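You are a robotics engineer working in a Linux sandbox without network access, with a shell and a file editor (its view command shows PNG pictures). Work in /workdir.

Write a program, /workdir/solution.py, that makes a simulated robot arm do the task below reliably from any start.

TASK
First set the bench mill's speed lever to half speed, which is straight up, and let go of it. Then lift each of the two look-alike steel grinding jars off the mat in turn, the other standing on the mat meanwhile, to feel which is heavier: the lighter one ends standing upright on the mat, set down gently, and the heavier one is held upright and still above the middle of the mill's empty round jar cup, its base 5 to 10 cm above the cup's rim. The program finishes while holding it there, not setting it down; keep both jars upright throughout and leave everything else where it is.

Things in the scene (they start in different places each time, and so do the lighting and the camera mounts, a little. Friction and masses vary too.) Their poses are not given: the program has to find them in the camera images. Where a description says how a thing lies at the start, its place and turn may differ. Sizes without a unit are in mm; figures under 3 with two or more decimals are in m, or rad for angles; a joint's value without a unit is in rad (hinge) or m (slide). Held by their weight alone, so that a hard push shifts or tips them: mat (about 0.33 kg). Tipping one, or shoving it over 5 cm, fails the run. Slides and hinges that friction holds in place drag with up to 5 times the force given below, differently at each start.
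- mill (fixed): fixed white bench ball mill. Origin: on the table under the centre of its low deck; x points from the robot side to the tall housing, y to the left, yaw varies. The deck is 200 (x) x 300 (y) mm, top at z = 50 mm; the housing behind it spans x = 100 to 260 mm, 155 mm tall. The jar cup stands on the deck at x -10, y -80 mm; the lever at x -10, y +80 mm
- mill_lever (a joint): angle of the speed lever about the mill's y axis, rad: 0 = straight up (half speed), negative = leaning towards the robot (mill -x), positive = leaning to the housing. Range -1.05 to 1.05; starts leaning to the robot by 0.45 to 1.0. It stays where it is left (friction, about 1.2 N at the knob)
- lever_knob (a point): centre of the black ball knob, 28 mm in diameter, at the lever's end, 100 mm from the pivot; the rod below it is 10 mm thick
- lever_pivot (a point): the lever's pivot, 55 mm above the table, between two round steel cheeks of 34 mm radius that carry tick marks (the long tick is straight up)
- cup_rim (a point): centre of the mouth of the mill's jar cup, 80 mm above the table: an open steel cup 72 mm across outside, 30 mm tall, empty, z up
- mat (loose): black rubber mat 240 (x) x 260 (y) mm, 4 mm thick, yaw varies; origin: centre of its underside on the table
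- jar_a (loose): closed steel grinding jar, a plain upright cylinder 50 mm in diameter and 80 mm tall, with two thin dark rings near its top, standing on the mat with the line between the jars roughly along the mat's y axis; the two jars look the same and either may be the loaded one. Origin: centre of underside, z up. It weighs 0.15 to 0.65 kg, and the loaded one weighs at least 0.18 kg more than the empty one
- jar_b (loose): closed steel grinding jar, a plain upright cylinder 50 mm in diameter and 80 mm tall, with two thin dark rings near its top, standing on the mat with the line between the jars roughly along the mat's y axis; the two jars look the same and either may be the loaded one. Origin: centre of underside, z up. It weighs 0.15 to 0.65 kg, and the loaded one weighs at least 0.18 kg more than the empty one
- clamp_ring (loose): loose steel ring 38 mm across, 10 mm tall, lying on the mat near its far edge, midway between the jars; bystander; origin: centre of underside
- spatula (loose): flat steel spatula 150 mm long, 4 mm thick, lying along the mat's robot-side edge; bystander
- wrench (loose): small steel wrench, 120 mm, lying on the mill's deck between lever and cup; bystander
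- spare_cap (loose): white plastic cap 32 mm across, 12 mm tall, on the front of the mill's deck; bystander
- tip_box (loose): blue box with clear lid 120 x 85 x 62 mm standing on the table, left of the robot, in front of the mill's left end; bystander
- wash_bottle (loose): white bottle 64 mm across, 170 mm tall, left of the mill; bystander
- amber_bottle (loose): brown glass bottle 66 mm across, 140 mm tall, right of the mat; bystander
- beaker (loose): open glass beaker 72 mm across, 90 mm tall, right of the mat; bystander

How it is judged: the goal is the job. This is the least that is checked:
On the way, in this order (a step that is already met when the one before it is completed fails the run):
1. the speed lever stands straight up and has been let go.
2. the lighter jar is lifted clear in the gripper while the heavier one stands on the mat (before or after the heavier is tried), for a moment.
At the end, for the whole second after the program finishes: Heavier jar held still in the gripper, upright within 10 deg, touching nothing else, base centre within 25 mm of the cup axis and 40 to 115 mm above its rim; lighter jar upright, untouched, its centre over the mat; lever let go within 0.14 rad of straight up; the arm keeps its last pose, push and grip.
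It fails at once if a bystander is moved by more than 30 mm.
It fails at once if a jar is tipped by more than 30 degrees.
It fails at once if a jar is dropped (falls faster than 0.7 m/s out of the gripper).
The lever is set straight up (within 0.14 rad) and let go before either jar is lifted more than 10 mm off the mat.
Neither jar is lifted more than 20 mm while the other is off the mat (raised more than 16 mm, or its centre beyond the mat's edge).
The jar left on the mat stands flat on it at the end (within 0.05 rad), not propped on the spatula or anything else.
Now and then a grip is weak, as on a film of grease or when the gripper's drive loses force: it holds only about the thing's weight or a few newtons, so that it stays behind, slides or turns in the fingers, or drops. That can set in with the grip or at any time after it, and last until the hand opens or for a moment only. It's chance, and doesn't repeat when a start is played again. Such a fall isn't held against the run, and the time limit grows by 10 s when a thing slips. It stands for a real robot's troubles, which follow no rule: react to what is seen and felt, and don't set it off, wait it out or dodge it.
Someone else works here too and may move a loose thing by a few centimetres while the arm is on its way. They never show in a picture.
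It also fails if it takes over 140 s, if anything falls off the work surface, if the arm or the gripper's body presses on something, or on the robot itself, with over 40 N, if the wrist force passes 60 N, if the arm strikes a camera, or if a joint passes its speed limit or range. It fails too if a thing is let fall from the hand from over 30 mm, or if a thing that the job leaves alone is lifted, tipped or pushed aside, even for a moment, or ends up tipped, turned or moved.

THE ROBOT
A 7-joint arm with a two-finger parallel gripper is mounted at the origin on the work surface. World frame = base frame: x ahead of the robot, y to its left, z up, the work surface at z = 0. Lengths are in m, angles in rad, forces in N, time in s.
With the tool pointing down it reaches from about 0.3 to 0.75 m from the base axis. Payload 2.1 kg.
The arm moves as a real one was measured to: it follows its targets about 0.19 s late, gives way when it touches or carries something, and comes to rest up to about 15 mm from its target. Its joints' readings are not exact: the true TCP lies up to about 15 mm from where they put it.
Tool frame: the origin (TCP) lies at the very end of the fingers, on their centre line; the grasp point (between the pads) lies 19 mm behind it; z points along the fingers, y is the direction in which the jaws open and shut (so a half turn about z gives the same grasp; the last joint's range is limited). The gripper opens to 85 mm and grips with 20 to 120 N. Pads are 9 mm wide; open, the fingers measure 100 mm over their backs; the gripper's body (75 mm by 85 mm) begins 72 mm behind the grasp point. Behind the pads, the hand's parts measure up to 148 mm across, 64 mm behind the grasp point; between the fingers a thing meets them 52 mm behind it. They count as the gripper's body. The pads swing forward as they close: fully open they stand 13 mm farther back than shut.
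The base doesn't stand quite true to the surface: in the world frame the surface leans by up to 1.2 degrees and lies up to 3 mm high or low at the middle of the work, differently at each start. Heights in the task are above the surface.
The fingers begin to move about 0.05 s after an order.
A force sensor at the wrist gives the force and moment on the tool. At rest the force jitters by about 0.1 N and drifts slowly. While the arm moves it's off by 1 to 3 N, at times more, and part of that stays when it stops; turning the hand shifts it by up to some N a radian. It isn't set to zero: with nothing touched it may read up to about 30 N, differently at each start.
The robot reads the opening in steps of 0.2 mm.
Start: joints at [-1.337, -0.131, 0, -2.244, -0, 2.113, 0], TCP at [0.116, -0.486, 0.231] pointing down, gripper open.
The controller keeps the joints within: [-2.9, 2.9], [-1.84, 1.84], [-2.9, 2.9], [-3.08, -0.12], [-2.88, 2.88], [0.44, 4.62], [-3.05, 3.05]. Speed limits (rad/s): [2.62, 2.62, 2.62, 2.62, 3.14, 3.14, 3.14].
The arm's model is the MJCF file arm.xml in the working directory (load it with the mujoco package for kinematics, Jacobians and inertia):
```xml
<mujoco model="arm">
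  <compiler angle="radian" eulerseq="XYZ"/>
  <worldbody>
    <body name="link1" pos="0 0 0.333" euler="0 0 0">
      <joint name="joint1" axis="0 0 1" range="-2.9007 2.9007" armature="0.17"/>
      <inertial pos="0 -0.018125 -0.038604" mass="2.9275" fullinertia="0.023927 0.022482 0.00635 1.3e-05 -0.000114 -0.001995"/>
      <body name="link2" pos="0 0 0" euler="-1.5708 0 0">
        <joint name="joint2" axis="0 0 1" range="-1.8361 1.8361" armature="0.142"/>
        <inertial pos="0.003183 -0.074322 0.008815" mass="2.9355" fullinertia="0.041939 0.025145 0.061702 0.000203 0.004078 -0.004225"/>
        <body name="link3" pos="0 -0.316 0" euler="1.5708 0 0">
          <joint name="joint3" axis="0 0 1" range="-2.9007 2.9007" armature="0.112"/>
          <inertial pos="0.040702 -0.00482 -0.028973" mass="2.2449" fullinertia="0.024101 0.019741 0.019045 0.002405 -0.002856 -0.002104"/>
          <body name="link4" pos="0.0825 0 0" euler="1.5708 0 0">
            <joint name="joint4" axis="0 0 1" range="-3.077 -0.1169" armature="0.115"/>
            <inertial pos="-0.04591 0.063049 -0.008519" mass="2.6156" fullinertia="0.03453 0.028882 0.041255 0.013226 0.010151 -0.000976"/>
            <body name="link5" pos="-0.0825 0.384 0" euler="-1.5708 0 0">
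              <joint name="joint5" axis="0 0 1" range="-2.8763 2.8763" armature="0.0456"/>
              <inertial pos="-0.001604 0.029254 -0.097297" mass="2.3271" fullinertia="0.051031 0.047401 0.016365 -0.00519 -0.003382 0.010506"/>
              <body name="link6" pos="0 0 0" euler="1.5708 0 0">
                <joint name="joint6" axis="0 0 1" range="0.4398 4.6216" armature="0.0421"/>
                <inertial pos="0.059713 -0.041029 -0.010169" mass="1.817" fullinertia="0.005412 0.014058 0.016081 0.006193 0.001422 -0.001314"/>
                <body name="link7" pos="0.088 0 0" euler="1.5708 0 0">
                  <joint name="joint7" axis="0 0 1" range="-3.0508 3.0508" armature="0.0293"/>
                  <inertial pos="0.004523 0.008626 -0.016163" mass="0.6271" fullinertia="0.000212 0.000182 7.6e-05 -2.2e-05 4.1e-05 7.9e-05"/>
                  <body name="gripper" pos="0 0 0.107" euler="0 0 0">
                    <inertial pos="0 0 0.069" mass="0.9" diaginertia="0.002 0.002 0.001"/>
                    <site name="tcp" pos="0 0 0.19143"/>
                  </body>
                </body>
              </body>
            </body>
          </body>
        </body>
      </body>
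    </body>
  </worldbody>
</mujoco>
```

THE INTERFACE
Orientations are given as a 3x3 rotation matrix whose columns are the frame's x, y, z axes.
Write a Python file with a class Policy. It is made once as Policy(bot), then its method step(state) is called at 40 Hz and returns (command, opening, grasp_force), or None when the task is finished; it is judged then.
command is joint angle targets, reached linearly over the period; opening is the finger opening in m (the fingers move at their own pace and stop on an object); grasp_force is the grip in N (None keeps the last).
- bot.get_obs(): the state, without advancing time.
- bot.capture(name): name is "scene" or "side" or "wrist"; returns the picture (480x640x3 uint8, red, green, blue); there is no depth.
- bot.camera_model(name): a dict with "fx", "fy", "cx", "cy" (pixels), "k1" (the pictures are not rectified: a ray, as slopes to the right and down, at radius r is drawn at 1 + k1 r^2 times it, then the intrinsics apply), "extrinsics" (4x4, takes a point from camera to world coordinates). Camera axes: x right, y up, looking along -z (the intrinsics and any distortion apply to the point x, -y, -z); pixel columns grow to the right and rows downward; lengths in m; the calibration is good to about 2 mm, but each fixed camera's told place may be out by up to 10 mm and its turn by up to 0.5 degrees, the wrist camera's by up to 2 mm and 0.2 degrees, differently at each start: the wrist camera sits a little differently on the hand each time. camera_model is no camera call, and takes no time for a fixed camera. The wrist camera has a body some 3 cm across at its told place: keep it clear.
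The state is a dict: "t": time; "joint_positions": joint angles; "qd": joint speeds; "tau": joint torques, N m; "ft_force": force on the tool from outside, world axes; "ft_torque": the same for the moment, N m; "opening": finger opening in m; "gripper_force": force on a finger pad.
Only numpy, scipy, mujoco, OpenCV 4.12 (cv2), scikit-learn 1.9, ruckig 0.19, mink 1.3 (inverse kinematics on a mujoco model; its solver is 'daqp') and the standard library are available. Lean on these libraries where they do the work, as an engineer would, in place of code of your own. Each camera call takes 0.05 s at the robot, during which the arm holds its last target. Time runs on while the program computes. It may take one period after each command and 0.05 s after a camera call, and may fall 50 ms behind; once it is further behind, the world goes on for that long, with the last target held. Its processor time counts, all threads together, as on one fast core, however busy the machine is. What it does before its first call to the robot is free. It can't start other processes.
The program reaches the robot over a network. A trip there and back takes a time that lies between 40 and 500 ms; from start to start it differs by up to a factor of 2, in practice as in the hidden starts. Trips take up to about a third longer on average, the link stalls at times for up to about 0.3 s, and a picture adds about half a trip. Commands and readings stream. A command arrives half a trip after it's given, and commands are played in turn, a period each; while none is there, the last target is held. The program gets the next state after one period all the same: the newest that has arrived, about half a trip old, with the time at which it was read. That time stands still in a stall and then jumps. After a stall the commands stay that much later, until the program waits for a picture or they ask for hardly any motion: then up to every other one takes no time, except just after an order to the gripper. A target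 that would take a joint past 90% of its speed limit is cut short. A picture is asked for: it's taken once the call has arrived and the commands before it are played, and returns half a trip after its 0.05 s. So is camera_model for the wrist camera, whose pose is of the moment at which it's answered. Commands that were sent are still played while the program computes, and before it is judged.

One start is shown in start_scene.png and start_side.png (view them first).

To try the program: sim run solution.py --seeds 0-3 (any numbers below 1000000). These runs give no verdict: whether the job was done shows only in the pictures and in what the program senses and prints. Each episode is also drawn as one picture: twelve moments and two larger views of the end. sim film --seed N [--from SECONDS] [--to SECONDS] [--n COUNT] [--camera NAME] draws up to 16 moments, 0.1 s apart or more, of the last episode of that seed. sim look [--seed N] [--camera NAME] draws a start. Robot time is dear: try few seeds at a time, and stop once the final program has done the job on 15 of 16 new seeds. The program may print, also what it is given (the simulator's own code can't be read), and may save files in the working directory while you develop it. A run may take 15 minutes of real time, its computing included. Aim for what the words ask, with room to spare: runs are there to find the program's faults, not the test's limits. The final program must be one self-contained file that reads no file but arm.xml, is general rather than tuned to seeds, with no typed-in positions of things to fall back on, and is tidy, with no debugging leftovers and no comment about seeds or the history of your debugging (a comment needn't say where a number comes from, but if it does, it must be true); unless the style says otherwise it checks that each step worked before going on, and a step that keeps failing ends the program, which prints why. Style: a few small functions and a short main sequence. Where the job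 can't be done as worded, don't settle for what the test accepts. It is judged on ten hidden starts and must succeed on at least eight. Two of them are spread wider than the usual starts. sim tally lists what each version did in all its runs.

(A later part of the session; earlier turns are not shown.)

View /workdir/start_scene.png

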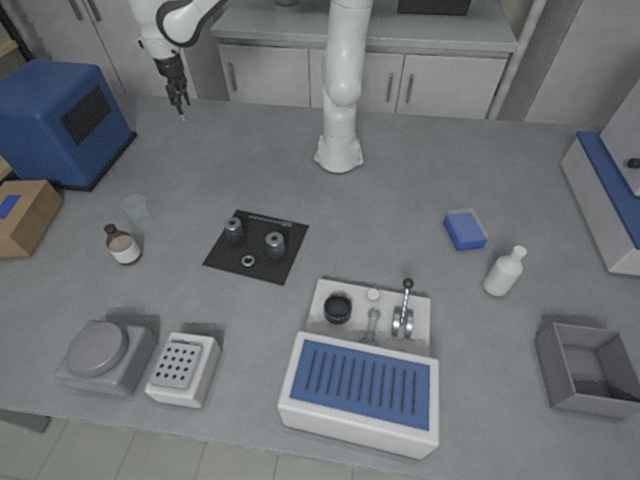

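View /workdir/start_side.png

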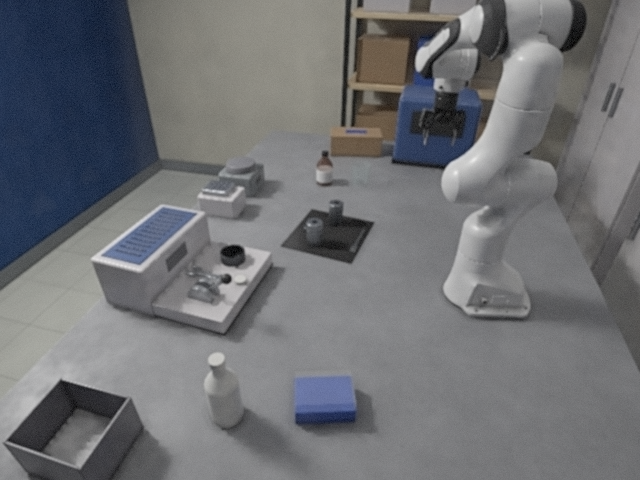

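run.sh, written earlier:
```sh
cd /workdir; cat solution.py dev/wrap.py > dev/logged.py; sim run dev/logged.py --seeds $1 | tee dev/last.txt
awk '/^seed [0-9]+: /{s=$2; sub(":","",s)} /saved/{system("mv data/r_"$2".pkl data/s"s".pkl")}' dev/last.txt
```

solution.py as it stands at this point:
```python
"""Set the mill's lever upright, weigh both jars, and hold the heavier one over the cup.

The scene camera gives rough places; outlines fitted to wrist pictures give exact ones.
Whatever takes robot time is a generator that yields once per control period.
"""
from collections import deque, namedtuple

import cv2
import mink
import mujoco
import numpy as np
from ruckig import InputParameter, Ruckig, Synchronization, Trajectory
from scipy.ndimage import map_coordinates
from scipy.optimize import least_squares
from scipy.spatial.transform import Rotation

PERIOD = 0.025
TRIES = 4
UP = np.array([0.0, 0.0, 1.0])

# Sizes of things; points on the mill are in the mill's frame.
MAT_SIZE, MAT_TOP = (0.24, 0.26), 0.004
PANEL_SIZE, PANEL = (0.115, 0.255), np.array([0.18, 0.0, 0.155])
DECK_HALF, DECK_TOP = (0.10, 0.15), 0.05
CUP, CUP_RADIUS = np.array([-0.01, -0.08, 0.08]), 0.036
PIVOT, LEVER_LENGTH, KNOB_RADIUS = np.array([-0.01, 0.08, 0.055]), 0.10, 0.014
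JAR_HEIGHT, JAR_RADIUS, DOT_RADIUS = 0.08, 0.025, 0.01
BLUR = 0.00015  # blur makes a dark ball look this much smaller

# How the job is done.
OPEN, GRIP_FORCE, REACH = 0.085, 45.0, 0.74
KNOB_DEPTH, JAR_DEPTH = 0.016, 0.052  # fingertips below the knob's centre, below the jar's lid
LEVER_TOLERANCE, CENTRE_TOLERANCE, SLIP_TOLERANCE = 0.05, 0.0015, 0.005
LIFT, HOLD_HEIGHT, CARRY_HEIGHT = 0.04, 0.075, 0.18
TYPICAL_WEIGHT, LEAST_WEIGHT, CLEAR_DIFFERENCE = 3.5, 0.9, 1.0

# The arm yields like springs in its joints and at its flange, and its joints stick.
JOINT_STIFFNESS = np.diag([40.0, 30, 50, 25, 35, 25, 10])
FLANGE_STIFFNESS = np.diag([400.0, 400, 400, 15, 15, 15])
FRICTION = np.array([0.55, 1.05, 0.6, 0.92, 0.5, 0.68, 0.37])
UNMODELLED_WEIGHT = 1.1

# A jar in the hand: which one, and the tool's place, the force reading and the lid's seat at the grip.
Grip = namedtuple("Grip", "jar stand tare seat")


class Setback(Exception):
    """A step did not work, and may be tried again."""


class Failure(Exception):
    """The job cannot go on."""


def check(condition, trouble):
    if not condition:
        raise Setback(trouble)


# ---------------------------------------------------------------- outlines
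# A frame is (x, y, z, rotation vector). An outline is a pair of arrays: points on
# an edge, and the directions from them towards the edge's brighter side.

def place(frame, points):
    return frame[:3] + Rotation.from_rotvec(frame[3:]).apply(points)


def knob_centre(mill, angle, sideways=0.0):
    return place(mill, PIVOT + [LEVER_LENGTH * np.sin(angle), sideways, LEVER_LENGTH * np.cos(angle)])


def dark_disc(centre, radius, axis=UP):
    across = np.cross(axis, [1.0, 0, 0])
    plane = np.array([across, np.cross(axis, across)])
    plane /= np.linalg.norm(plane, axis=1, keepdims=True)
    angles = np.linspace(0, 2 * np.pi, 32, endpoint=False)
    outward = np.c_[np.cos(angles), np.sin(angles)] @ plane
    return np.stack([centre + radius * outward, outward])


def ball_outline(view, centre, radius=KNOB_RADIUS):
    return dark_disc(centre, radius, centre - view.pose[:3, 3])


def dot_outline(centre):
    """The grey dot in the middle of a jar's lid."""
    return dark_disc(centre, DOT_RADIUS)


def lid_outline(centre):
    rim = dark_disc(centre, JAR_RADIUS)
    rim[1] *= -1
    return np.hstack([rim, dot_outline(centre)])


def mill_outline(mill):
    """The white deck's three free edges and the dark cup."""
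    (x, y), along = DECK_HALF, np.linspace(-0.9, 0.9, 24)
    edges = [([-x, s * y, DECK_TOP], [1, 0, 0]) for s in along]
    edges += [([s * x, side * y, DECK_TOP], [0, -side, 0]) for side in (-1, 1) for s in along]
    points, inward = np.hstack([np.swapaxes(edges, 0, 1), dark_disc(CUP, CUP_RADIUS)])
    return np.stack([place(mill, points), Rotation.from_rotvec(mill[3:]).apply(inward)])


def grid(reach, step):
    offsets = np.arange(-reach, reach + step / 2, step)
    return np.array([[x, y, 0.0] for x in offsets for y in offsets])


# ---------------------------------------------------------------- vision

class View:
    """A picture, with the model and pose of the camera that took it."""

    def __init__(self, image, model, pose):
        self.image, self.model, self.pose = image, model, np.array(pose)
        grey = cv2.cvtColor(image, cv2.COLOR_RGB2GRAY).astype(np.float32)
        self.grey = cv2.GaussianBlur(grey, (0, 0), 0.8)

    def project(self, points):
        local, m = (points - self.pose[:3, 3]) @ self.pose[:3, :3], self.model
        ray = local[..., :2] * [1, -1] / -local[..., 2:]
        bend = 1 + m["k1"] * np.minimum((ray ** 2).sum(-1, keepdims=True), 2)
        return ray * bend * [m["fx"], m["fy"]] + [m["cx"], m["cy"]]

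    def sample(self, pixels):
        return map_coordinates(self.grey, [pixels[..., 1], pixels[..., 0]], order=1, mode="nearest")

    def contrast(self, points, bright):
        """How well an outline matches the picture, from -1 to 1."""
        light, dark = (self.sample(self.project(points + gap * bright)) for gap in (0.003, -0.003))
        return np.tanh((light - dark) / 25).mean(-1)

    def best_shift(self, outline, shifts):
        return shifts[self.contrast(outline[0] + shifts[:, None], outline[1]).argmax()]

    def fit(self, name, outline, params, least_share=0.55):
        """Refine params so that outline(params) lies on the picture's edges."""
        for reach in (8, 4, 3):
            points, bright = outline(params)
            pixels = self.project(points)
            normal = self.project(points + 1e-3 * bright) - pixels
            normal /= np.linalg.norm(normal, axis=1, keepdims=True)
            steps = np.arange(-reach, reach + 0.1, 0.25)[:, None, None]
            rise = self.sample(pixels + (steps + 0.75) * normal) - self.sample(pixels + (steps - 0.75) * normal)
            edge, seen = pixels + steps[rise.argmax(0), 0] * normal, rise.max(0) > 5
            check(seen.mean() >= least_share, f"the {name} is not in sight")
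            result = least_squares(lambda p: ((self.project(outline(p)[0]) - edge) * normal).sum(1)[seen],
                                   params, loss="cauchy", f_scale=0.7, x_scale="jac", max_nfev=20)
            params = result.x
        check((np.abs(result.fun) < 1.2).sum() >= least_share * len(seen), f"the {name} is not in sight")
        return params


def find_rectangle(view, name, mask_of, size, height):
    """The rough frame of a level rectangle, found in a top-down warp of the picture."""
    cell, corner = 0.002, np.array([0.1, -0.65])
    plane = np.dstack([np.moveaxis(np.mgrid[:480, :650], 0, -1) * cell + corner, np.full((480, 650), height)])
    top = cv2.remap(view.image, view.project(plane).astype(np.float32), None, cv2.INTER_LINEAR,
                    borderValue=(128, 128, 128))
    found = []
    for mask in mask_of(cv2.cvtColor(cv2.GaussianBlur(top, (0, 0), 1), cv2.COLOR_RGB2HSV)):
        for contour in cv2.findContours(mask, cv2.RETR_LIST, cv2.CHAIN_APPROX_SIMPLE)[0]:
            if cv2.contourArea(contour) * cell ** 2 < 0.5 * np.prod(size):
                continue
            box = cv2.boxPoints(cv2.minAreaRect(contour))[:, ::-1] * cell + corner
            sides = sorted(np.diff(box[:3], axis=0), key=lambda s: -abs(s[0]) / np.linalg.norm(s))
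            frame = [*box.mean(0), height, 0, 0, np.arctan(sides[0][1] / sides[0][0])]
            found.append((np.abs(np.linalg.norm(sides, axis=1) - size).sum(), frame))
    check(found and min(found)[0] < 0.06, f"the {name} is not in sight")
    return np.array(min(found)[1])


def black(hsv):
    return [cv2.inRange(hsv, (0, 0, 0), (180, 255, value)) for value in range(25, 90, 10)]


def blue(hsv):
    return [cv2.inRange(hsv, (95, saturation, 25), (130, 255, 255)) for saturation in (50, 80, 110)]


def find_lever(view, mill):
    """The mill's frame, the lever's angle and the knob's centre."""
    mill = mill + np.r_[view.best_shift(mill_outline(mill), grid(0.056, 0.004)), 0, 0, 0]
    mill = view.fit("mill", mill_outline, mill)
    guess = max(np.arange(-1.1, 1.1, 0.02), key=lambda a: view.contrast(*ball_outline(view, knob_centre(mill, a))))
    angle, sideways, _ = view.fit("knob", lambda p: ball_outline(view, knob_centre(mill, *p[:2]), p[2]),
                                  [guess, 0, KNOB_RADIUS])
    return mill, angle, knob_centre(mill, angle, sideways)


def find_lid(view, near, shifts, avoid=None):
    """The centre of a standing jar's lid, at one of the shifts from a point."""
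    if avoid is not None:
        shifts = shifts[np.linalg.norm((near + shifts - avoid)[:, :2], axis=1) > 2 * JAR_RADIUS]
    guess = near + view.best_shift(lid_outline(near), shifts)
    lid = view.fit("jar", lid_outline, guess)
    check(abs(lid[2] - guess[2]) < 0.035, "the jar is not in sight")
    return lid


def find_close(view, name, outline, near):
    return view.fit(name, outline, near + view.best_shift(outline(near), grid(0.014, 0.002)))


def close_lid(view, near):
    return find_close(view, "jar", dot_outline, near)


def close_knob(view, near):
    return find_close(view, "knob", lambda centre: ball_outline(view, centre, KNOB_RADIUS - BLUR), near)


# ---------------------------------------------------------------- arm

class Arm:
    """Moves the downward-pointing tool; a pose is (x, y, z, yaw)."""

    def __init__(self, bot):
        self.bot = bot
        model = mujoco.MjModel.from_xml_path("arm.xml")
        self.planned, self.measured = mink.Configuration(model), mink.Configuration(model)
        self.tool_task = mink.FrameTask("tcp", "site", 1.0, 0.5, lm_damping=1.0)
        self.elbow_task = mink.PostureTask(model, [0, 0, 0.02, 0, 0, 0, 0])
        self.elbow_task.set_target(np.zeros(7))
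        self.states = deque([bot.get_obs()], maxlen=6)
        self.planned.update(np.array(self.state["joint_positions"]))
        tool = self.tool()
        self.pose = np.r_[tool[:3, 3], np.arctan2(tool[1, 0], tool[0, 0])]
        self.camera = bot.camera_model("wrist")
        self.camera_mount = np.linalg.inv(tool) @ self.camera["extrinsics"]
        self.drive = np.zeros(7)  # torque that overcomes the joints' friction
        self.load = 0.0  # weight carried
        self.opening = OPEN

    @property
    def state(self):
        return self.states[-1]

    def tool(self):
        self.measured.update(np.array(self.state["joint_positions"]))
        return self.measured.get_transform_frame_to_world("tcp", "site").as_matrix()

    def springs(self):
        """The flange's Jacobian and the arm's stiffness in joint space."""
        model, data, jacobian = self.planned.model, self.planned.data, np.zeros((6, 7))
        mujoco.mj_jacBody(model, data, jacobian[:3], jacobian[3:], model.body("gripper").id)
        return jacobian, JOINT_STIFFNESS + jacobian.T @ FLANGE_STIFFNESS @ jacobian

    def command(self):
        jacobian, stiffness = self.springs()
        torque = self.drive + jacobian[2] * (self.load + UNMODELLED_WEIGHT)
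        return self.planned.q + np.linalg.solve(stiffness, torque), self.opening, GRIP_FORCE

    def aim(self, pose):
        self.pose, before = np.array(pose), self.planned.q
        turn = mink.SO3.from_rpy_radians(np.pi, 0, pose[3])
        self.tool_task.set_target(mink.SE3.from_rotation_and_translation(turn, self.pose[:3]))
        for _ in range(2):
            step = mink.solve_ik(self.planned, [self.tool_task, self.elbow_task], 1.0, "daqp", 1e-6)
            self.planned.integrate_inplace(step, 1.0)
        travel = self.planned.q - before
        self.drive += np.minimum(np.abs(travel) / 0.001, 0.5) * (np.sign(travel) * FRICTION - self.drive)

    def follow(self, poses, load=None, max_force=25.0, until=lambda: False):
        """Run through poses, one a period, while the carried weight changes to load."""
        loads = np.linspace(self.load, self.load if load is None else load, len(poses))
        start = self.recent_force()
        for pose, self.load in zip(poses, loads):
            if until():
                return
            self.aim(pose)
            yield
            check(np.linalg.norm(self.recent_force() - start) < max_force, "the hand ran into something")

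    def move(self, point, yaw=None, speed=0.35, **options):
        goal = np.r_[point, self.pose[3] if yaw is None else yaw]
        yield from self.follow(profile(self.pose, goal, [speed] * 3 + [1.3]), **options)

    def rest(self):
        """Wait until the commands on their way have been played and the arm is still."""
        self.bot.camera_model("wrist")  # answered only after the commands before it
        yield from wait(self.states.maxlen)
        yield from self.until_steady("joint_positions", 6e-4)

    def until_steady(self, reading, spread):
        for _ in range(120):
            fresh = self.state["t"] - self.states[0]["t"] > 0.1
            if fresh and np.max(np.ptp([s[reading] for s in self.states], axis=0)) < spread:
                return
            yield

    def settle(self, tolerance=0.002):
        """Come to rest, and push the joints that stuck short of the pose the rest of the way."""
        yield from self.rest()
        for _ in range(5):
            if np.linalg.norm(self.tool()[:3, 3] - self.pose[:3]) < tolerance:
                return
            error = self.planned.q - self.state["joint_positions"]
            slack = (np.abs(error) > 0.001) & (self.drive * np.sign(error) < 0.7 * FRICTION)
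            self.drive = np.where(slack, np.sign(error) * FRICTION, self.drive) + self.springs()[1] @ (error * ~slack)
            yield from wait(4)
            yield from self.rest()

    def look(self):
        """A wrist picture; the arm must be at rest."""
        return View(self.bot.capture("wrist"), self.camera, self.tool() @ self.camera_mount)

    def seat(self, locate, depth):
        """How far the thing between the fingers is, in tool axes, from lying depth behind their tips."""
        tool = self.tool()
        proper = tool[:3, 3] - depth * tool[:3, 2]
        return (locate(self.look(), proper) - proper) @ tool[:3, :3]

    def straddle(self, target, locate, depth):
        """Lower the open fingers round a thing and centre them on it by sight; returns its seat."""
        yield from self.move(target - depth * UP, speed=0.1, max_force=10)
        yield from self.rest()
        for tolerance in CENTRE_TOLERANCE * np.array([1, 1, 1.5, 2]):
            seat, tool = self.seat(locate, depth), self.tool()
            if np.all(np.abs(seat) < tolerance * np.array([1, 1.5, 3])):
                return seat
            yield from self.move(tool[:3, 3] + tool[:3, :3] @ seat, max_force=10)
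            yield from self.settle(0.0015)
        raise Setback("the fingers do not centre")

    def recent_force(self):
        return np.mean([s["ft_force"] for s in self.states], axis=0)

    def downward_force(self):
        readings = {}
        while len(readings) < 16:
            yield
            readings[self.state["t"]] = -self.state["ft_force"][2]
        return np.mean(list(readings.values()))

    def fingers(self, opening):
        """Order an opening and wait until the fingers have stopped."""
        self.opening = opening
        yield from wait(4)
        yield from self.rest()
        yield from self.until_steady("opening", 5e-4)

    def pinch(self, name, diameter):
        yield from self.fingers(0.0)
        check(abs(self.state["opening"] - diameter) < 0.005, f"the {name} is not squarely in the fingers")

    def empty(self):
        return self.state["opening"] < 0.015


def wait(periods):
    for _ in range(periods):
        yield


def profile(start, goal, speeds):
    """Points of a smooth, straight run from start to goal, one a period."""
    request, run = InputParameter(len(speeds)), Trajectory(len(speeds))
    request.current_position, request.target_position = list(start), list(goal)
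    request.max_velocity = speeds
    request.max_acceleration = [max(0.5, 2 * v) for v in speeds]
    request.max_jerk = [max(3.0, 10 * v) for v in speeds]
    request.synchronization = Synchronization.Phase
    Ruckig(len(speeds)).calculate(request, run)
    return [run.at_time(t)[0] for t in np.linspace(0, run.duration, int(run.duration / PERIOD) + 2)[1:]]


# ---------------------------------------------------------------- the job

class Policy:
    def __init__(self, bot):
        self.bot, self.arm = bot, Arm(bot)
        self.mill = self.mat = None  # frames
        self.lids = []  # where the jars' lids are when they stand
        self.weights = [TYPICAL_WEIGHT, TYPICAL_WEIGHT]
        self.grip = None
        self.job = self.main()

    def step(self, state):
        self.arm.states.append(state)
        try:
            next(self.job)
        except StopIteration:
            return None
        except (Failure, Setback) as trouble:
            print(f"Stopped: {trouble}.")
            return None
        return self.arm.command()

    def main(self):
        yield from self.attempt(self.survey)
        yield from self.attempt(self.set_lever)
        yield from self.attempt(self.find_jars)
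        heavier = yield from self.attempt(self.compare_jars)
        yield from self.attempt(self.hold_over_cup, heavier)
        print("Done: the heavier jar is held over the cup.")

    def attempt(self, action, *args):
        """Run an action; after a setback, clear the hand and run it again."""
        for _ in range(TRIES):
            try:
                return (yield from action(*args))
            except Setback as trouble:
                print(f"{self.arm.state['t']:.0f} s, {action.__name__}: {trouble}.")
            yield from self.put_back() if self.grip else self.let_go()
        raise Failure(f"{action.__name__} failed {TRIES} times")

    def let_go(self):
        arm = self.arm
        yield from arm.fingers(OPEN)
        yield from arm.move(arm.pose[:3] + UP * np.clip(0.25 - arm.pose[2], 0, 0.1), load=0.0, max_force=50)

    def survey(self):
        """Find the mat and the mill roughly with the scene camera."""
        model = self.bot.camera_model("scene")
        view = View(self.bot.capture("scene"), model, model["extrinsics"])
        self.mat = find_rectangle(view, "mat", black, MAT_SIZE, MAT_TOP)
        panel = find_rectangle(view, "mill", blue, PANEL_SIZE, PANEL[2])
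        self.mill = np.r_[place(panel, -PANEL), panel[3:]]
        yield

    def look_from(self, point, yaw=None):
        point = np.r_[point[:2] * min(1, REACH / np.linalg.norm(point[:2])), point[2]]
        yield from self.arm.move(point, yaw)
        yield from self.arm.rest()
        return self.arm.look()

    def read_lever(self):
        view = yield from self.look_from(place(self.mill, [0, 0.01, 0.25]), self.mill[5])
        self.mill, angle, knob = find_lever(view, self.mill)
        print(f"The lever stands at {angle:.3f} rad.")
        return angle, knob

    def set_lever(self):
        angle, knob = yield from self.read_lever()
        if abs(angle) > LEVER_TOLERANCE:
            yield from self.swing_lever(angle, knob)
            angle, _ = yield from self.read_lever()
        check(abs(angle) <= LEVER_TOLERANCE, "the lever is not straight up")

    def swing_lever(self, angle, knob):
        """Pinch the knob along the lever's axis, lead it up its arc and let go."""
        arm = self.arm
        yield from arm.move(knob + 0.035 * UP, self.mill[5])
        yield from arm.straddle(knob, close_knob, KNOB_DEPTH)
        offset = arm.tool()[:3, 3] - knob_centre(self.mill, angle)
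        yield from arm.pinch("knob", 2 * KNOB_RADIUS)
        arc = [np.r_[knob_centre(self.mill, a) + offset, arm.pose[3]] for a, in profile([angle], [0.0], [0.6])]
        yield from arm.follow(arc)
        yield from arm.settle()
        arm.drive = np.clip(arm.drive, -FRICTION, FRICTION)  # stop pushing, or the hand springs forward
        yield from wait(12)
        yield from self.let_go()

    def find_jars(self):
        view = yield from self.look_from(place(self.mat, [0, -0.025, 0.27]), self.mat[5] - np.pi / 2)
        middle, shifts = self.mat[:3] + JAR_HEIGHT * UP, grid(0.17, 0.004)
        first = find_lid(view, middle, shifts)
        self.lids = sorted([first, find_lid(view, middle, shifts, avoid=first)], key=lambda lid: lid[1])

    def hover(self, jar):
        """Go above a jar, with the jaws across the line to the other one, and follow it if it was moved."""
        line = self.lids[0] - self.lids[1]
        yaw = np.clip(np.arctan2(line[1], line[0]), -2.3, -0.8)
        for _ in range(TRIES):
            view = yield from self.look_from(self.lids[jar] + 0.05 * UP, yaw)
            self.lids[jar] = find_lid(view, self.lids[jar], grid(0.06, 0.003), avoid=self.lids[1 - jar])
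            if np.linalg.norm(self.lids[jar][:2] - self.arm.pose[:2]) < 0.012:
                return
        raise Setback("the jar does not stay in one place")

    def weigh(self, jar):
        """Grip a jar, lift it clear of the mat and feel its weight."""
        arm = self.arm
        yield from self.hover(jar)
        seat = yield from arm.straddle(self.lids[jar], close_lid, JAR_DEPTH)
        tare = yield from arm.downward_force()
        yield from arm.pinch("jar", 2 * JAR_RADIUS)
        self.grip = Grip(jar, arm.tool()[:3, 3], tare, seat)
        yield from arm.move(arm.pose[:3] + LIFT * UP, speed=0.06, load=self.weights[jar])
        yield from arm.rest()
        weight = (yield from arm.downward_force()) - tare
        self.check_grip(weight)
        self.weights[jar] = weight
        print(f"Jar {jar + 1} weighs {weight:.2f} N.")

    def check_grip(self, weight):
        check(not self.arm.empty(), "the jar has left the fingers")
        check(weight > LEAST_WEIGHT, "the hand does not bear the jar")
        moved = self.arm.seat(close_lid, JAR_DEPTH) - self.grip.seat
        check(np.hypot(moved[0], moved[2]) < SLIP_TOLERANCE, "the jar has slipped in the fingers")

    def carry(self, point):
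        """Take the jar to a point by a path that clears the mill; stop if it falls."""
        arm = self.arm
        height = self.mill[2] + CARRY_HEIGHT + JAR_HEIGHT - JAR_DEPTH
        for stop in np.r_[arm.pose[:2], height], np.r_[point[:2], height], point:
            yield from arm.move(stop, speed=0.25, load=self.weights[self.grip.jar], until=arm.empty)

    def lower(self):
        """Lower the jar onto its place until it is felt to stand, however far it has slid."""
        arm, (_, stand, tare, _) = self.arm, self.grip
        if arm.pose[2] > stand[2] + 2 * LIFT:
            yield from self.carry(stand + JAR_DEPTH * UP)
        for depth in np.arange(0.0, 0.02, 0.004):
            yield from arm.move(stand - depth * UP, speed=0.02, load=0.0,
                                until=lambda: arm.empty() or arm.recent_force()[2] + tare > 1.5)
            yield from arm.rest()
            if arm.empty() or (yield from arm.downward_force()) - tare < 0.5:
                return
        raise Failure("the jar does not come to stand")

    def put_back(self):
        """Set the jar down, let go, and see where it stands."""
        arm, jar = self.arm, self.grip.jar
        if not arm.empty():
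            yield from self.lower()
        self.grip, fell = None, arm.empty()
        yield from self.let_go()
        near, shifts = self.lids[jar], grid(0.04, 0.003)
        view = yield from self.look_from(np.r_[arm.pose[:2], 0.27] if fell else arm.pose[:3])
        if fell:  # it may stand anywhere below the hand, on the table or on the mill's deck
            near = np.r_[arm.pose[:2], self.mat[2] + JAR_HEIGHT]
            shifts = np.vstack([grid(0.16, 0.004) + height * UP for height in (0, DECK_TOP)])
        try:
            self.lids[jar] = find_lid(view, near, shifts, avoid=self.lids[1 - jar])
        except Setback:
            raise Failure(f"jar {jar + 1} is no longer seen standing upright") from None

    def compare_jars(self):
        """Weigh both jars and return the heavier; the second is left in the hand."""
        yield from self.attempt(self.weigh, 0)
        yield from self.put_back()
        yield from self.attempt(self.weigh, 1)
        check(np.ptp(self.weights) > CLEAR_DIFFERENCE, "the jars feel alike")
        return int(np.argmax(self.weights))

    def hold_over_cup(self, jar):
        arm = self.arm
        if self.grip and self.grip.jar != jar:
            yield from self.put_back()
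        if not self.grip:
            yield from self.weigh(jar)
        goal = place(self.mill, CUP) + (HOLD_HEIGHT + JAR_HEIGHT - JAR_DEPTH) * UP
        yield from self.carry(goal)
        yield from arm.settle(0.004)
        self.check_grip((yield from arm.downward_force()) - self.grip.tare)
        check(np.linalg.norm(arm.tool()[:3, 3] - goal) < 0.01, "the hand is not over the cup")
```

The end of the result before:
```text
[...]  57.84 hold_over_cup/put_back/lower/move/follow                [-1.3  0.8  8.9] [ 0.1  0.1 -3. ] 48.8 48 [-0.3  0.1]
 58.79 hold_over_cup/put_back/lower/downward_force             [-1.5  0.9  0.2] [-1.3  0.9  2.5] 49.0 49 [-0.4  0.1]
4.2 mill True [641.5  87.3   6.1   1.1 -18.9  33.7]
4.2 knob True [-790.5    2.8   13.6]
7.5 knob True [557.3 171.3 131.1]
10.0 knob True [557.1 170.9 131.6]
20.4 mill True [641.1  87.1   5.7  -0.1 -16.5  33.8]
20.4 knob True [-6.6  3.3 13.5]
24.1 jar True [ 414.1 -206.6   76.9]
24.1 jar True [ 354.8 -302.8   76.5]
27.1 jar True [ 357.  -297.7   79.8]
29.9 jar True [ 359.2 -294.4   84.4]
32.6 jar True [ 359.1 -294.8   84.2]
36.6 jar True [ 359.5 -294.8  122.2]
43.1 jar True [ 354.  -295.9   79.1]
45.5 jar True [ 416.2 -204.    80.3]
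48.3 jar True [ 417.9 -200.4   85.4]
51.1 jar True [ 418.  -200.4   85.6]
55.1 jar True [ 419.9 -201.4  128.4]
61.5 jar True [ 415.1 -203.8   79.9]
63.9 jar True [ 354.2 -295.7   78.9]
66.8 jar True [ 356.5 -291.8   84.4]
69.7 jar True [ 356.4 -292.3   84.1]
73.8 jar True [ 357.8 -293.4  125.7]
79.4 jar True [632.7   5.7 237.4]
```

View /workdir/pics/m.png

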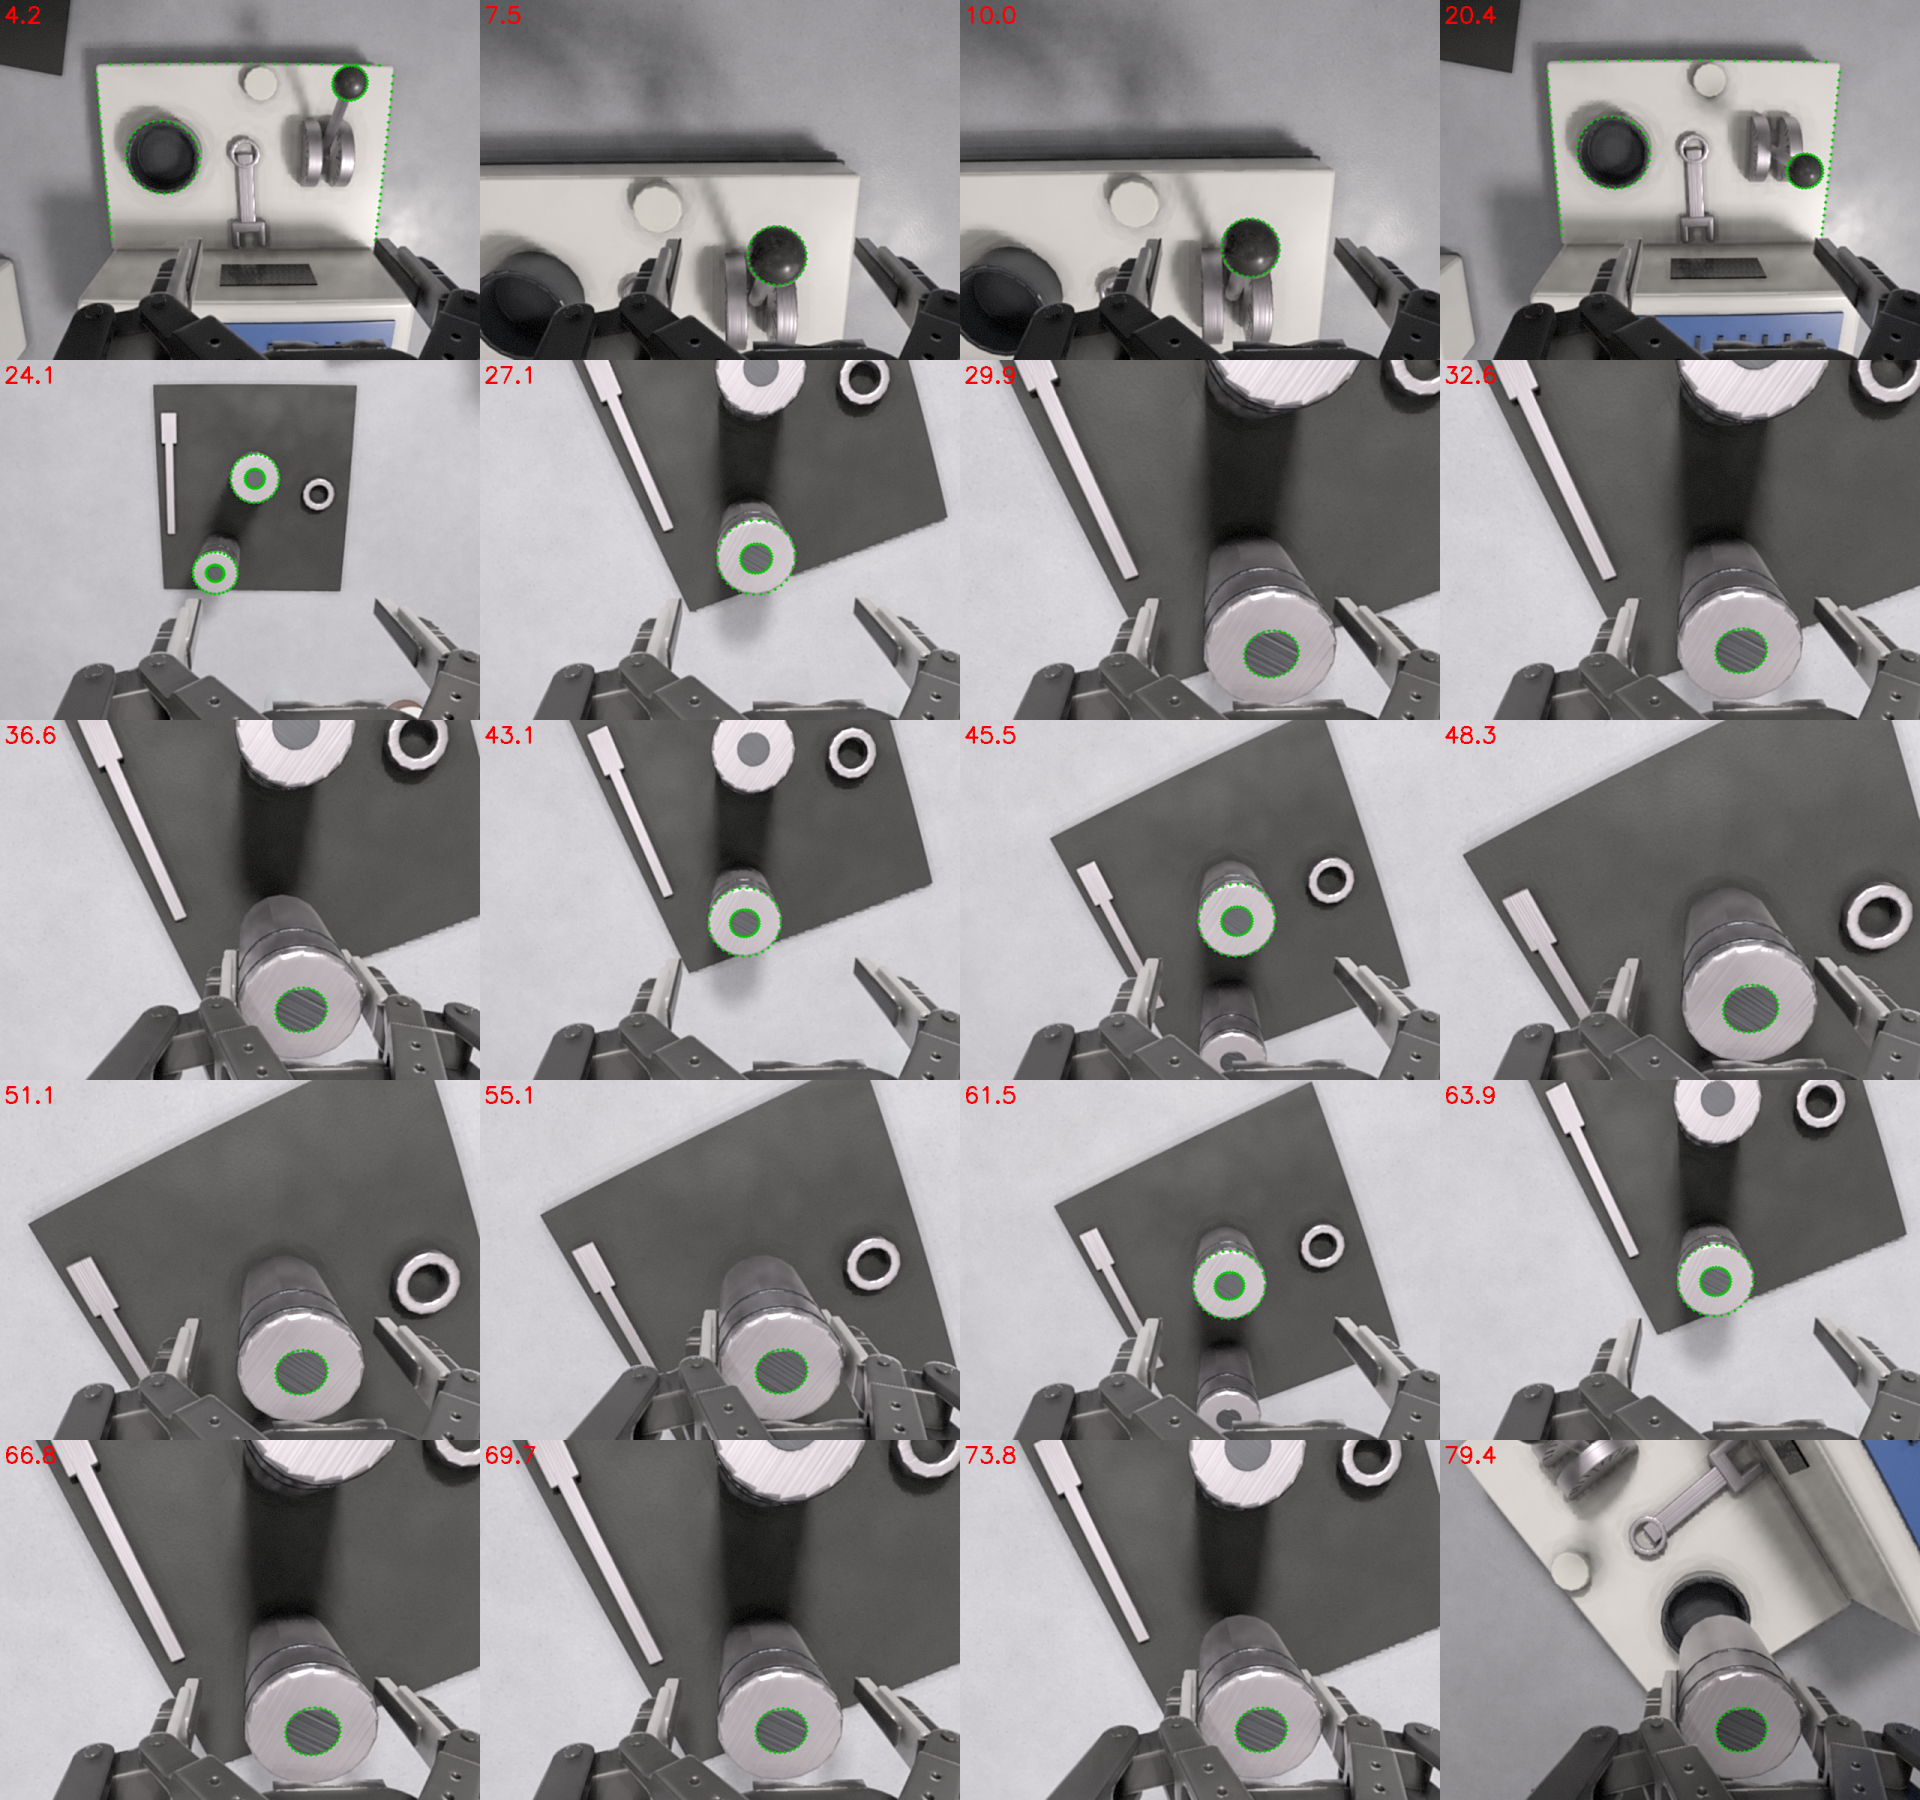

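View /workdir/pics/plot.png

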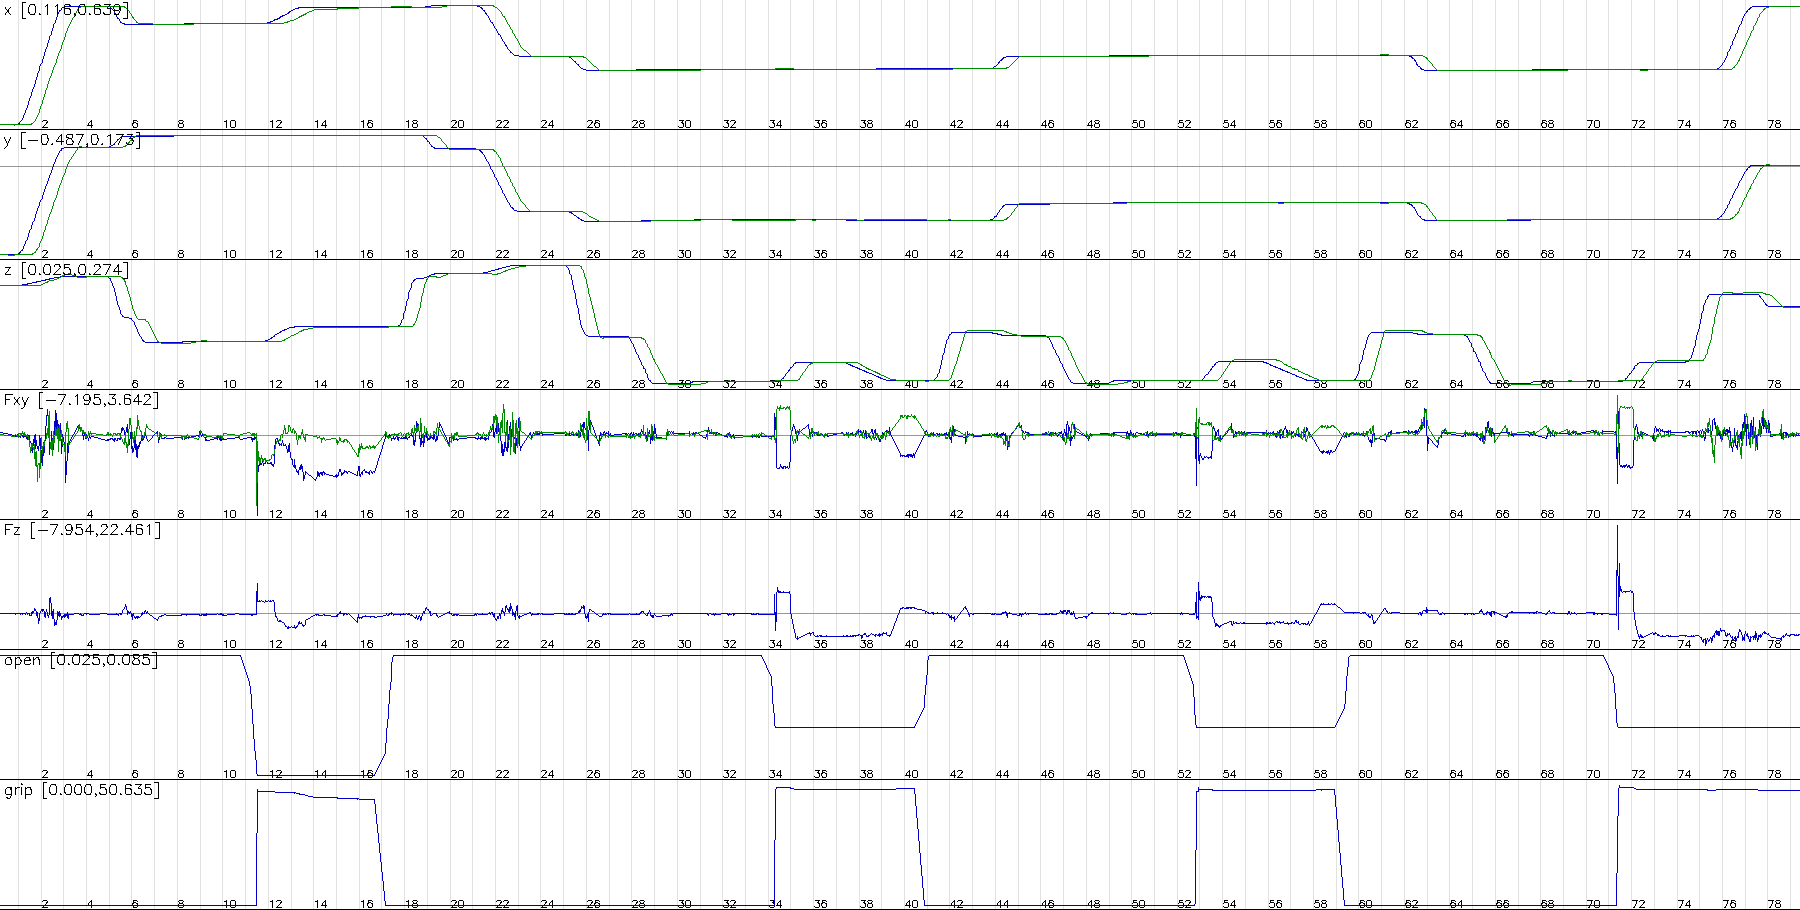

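```bash
cd /workdir; cat > dev/ev.py <<'E'
import pickle,sys; sys.path.insert(0,'.'); import solution as S; from solution import *
np.set_printoptions(precision=1,suppress=True,linewidth=170)
ims=[]
for k in sys.argv[1:]:
    L,P=pickle.load(open(f'data/s{k}.pkl','rb'))
    mill=[f[3] for p in P for f in p[4] if f[0]=='mill' and f[1]][-1]; v=View(*P[-1][1:4]); lid=P[-1][4][-1][3]
    o=mill_outline(mill); px=v.project(o[0]); keep=(px[:,0]>8)&(px[:,0]<632)&(px[:,1]>8)&(px[:,1]<320)&~((px[:,1]>225)&(abs(px[:,0]-355)<85))
    f=lambda d:mill_outline(mill+np.r_[d,0,0,0])[:,keep]
    d=v.best_shift(f(np.zeros(3)),grid(.02,.002)); d=v.fit('m',f,d,.2); m=mill+np.r_[d,0,0,0]
    base=lid+L[-1][3][:3,2]*.08; r=Rotation.from_rotvec(m[3:]).inv().apply(base-place(m,CUP))
    F=np.array([l[1]['ft_force'] for l in L]); print(k,'base from cup rim, mm',r*1e3,'T',round(L[-1][1]['t']))
    im=v.image[...,::-1].copy()
    for q in v.project(f(d)[0]): cv2.circle(im,tuple(np.round(q).astype(int)),2,(0,200,0),-1)
    cv2.putText(im,k,(5,30),0,1,(0,0,255),2); ims.append(cv2.resize(im,(480,360),interpolation=cv2.INTER_AREA))
while len(ims)%4: ims.append(ims[0]*0)
cv2.imwrite('pics/ev.png',np.vstack([np.hstack(ims[i:i+4]) for i in range(0,len(ims),4)]))
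E
python dev/ev.py 1 2 3
python - <<'E'
s=open('solution.py').read()
s=s.replace("rim = dark_disc(centre, JAR_RADIUS)","rim = dark_disc(centre, JAR_RADIUS - BEVEL)").replace("JAR_HEIGHT, JAR_RADIUS, DOT_RADIUS = 0.08, 0.025, 0.01","JAR_HEIGHT, JAR_RADIUS, BEVEL, DOT_RADIUS = 0.08, 0.025, 0.0005, 0.01")
open('solution.py','w').write(s)
E
bash dev/run.sh 4-9; python dev/ev.py 4 5 6 7 8 9
```

```text
1 base from cup rim, mm [ 1.8  0.9 73.4] T 63
2 base from cup rim, mm [ 3.5  1.3 70.3] T 77
3 base from cup rim, mm [ 3.1 -0.5 74.8] T 79
seed 4: ran (59.93 s, 0.16 s of it while the program computed)
  peaks (forces smoothed over 0.04 s; joint_speed as a share of its limit): {'wrist_N': 9.7, 'joint_speed': 0.42}
  printed:
    The lever stands at -0.810 rad.
       7.4 seat [-0.  -3.3 -5.2] 85.0
       10.5 seat [0.4 0.  0.6] 85.0
    The lever stands at 0.006 rad.
       31.1 seat [-2.2 -1.8 -5.7] 85.0
       32.7 seat [ 1.4 -0.   0.5] 85.0
       36.4 seat [ 1.4 -0.3  0.9] 48.8
    Jar 1 weighs 1.80 N.
       47.7 seat [-2.8 -2.  -6.2] 85.0
       49.2 seat [ 1.1 -0.8  0.3] 85.0
       53.0 seat [ 1.2 -0.2  0.9] 48.8
    Jar 2 weighs 4.84 N.
       58.0 seat [ 0.8 -0.1  0.4] 48.8
    Done: the heavier jar is held over the cup.
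    saved 59964
seed 5: ran (88.7 s, 0.32 s of it while the program computed)
  peaks (forces smoothed over 0.04 s; joint_speed as a share of its limit): {'wrist_N': 8.2, 'joint_speed': 0.44}
  printed:
    0 s, survey: the mill is not in sight.
    The lever stands at -0.571 rad.
       10.1 seat [ 0.3 -2.7 -2.9] 85.0
       13.5 seat [-0.9 -0.2 -0.7] 85.0
    The lever stands at 0.004 rad.
       36.0 seat [-4.1 -2.2 -5.8] 85.0
       38.7 seat [ 0.7 -0.7  1.1] 85.0
       42.8 seat [ 0.6 -0.7  1.5] 48.8
    Jar 1 weighs 5.17 N.
       54.5 seat [-1.6 -0.9 -4.7] 85.0
       57.1 seat [-0.1 -0.6  0.7] 85.0
       61.2 seat [-0.  -0.9  1.1] 48.8
    Jar 2 weighs 2.31 N.
       73.0 seat [-3.9 -2.  -5.8] 85.0
       75.6 seat [ 1.1 -0.6  0.9] 85.0
       79.7 seat [ 1.1 -0.7  1.3] 48.8
    Jar 1 weighs 4.94 N.
       86.5 seat [ 0.9 -0.7  1. ] 48.8
    Done: the heavier jar is held over the cup.
    saved 11221
seed 6: ran (88.88 s, 0.29 s of it while the program computed)
  peaks (forces smoothed over 0.04 s; joint_speed as a share of its limit): {'wrist_N': 9.79, 'joint_speed': 0.43}
  printed:
    The lever stands at -0.554 rad.
       8.1 seat [ 0.2 -2.7 -4.9] 85.0
       11.9 seat [0.2 0.2 0.1] 85.0
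    The lever stands at 0.008 rad.
       34.7 seat [-1.8 -2.1 -2.8] 85.0
       37.5 seat [ 0.2 -0.1  0. ] 85.0
       41.8 seat [ 0.4 -0.9  0.6] 48.8
    Jar 1 weighs 5.65 N.
       54.4 seat [-4.6 -2.1 -2.9] 85.0
       57.3 seat [-0.4 -0.3  0.1] 85.0
       61.7 seat [-0.6 -1.   0.1] 48.8
    Jar 2 weighs 1.79 N.
       74.5 seat [-2.9 -2.2 -3.1] 85.0
       76.3 seat [ 0.7 -0.9 -0.9] 85.0
       80.7 seat [ 0.6 -0.8 -0.6] 48.8
    Jar 1 weighs 5.66 N.
       86.6 seat [ 0.4 -0.8 -1. ] 48.8
    Done: the heavier jar is held over the cup.
    saved 25709
seed 7: ran (59.42 s, 0.37 s of it while the program computed)
  peaks (forces smoothed over 0.04 s; joint_speed as a share of its limit): {'wrist_N': 6.87, 'joint_speed': 0.43}
  printed:
    The lever stands at -0.654 rad.
       7.5 seat [ 0.3 -3.  -3.3] 85.0
       10.5 seat [0.2 0.1 0.2] 85.0
    The lever stands at -0.006 rad.
       29.1 seat [-3.  -3.9 -4.5] 85.0
       31.5 seat [ 0.1 -0.   0.6] 85.0
       35.4 seat [0.5 0.2 4.7] 48.8
    Jar 1 weighs 1.92 N.
       46.6 seat [-1.9 -2.2 -5. ] 85.0
       48.3 seat [ 1.3 -0.2  0.7] 85.0
       52.2 seat [1.4 0.4 1.6] 48.8
    Jar 2 weighs 5.47 N.
       57.4 seat [1.1 0.5 1.2] 48.8
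    Done: the heavier jar is held over the cup.
    saved 13473
seed 8: ran (71.52 s, 0.15 s of it while the program computed)
  peaks (forces smoothed over 0.04 s; joint_speed as a share of its limit): {'wrist_N': 6.86, 'joint_speed': 0.42}
  printed:
    The lever stands at -0.804 rad.
       7.2 seat [ 1.1 -2.8 -4.5] 85.0
       10.0 seat [-0.2  0.4 -0.4] 85.0
    The lever stands at 0.000 rad.
       28.0 seat [-3.8 -3.  -4.6] 85.0
       30.1 seat [ 0.5 -0.1  0.8] 85.0
       33.7 seat [0.4 0.5 1.3] 48.8
    Jar 1 weighs 5.26 N.
       44.1 seat [-1.5 -1.7 -4.2] 85.0
       47.5 seat [-1.5  0.4 -3.1] 48.8
    Jar 2 weighs 2.59 N.
       58.2 seat [-3.  -2.2 -4.7] 85.0
       60.3 seat [ 0.6 -0.1  0.2] 85.0
       63.9 seat [1.  0.5 2.9] 48.8
    Jar 1 weighs 5.31 N.
       69.7 seat [0.8 0.6 2.6] 48.8
    Done: the heavier jar is held over the cup.
    saved 2128
seed 9: ran (85.98 s, 0.14 s of it while the program computed)
  peaks (forces smoothed over 0.04 s; joint_speed as a share of its limit): {'wrist_N': 9.52, 'joint_speed': 0.46}
  printed:
    The lever stands at -0.495 rad.
       8.0 seat [ 2.1 -3.3 -1.4] 85.0
       11.7 seat [-0.   0.7  0.2] 85.0
    The lever stands at 0.003 rad.
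       33.9 seat [-1.2 -1.5 -5. ] 85.0
       35.7 seat [1.2 0.4 0.3] 85.0
       40.0 seat [ 1.4 -1.   0.8] 48.8
    Jar 1 weighs 5.61 N.
       52.1 seat [-0.8 -1.7 -5. ] 85.0
       53.9 seat [ 1.4 -0.6  0.6] 85.0
       58.2 seat [ 1.4 -1.1  1. ] 48.8
    Jar 2 weighs 1.93 N.
       70.5 seat [-2.3 -2.5 -4.8] 85.0
       73.2 seat [0.2 0.2 0.6] 85.0
       77.3 seat [ 0.9 -0.9  3.2] 48.8
    Jar 1 weighs 5.39 N.
       83.8 seat [ 0.9 -0.9  3. ] 48.8
    Done: the heavier jar is held over the cup.
    saved 27029
seed 4 drawn, picture: /workdir/pics/film_16_4.png
seed 5 drawn, picture: /workdir/pics/film_16_5.png
seed 6 drawn, picture: /workdir/pics/film_16_6.png
seed 7 drawn, picture: /workdir/pics/film_16_7.png
seed 8 drawn, picture: /workdir/pics/film_16_8.png
seed 9 drawn, picture: /workdir/pics/film_16_9.png
6 run
4 base from cup rim, mm [ 1.1 -0.3 72.4] T 58
5 base from cup rim, mm [ 0.1 -0.7 72.6] T 87
6 base from cup rim, mm [ 0.7  1.8 73.7] T 87
7 base from cup rim, mm [ 3.4  1.4 70.7] T 57
8 base from cup rim, mm [ 1.4 -2.  70.9] T 70
9 base from cup rim, mm [-0.2 -2.5 69.7] T 84
```

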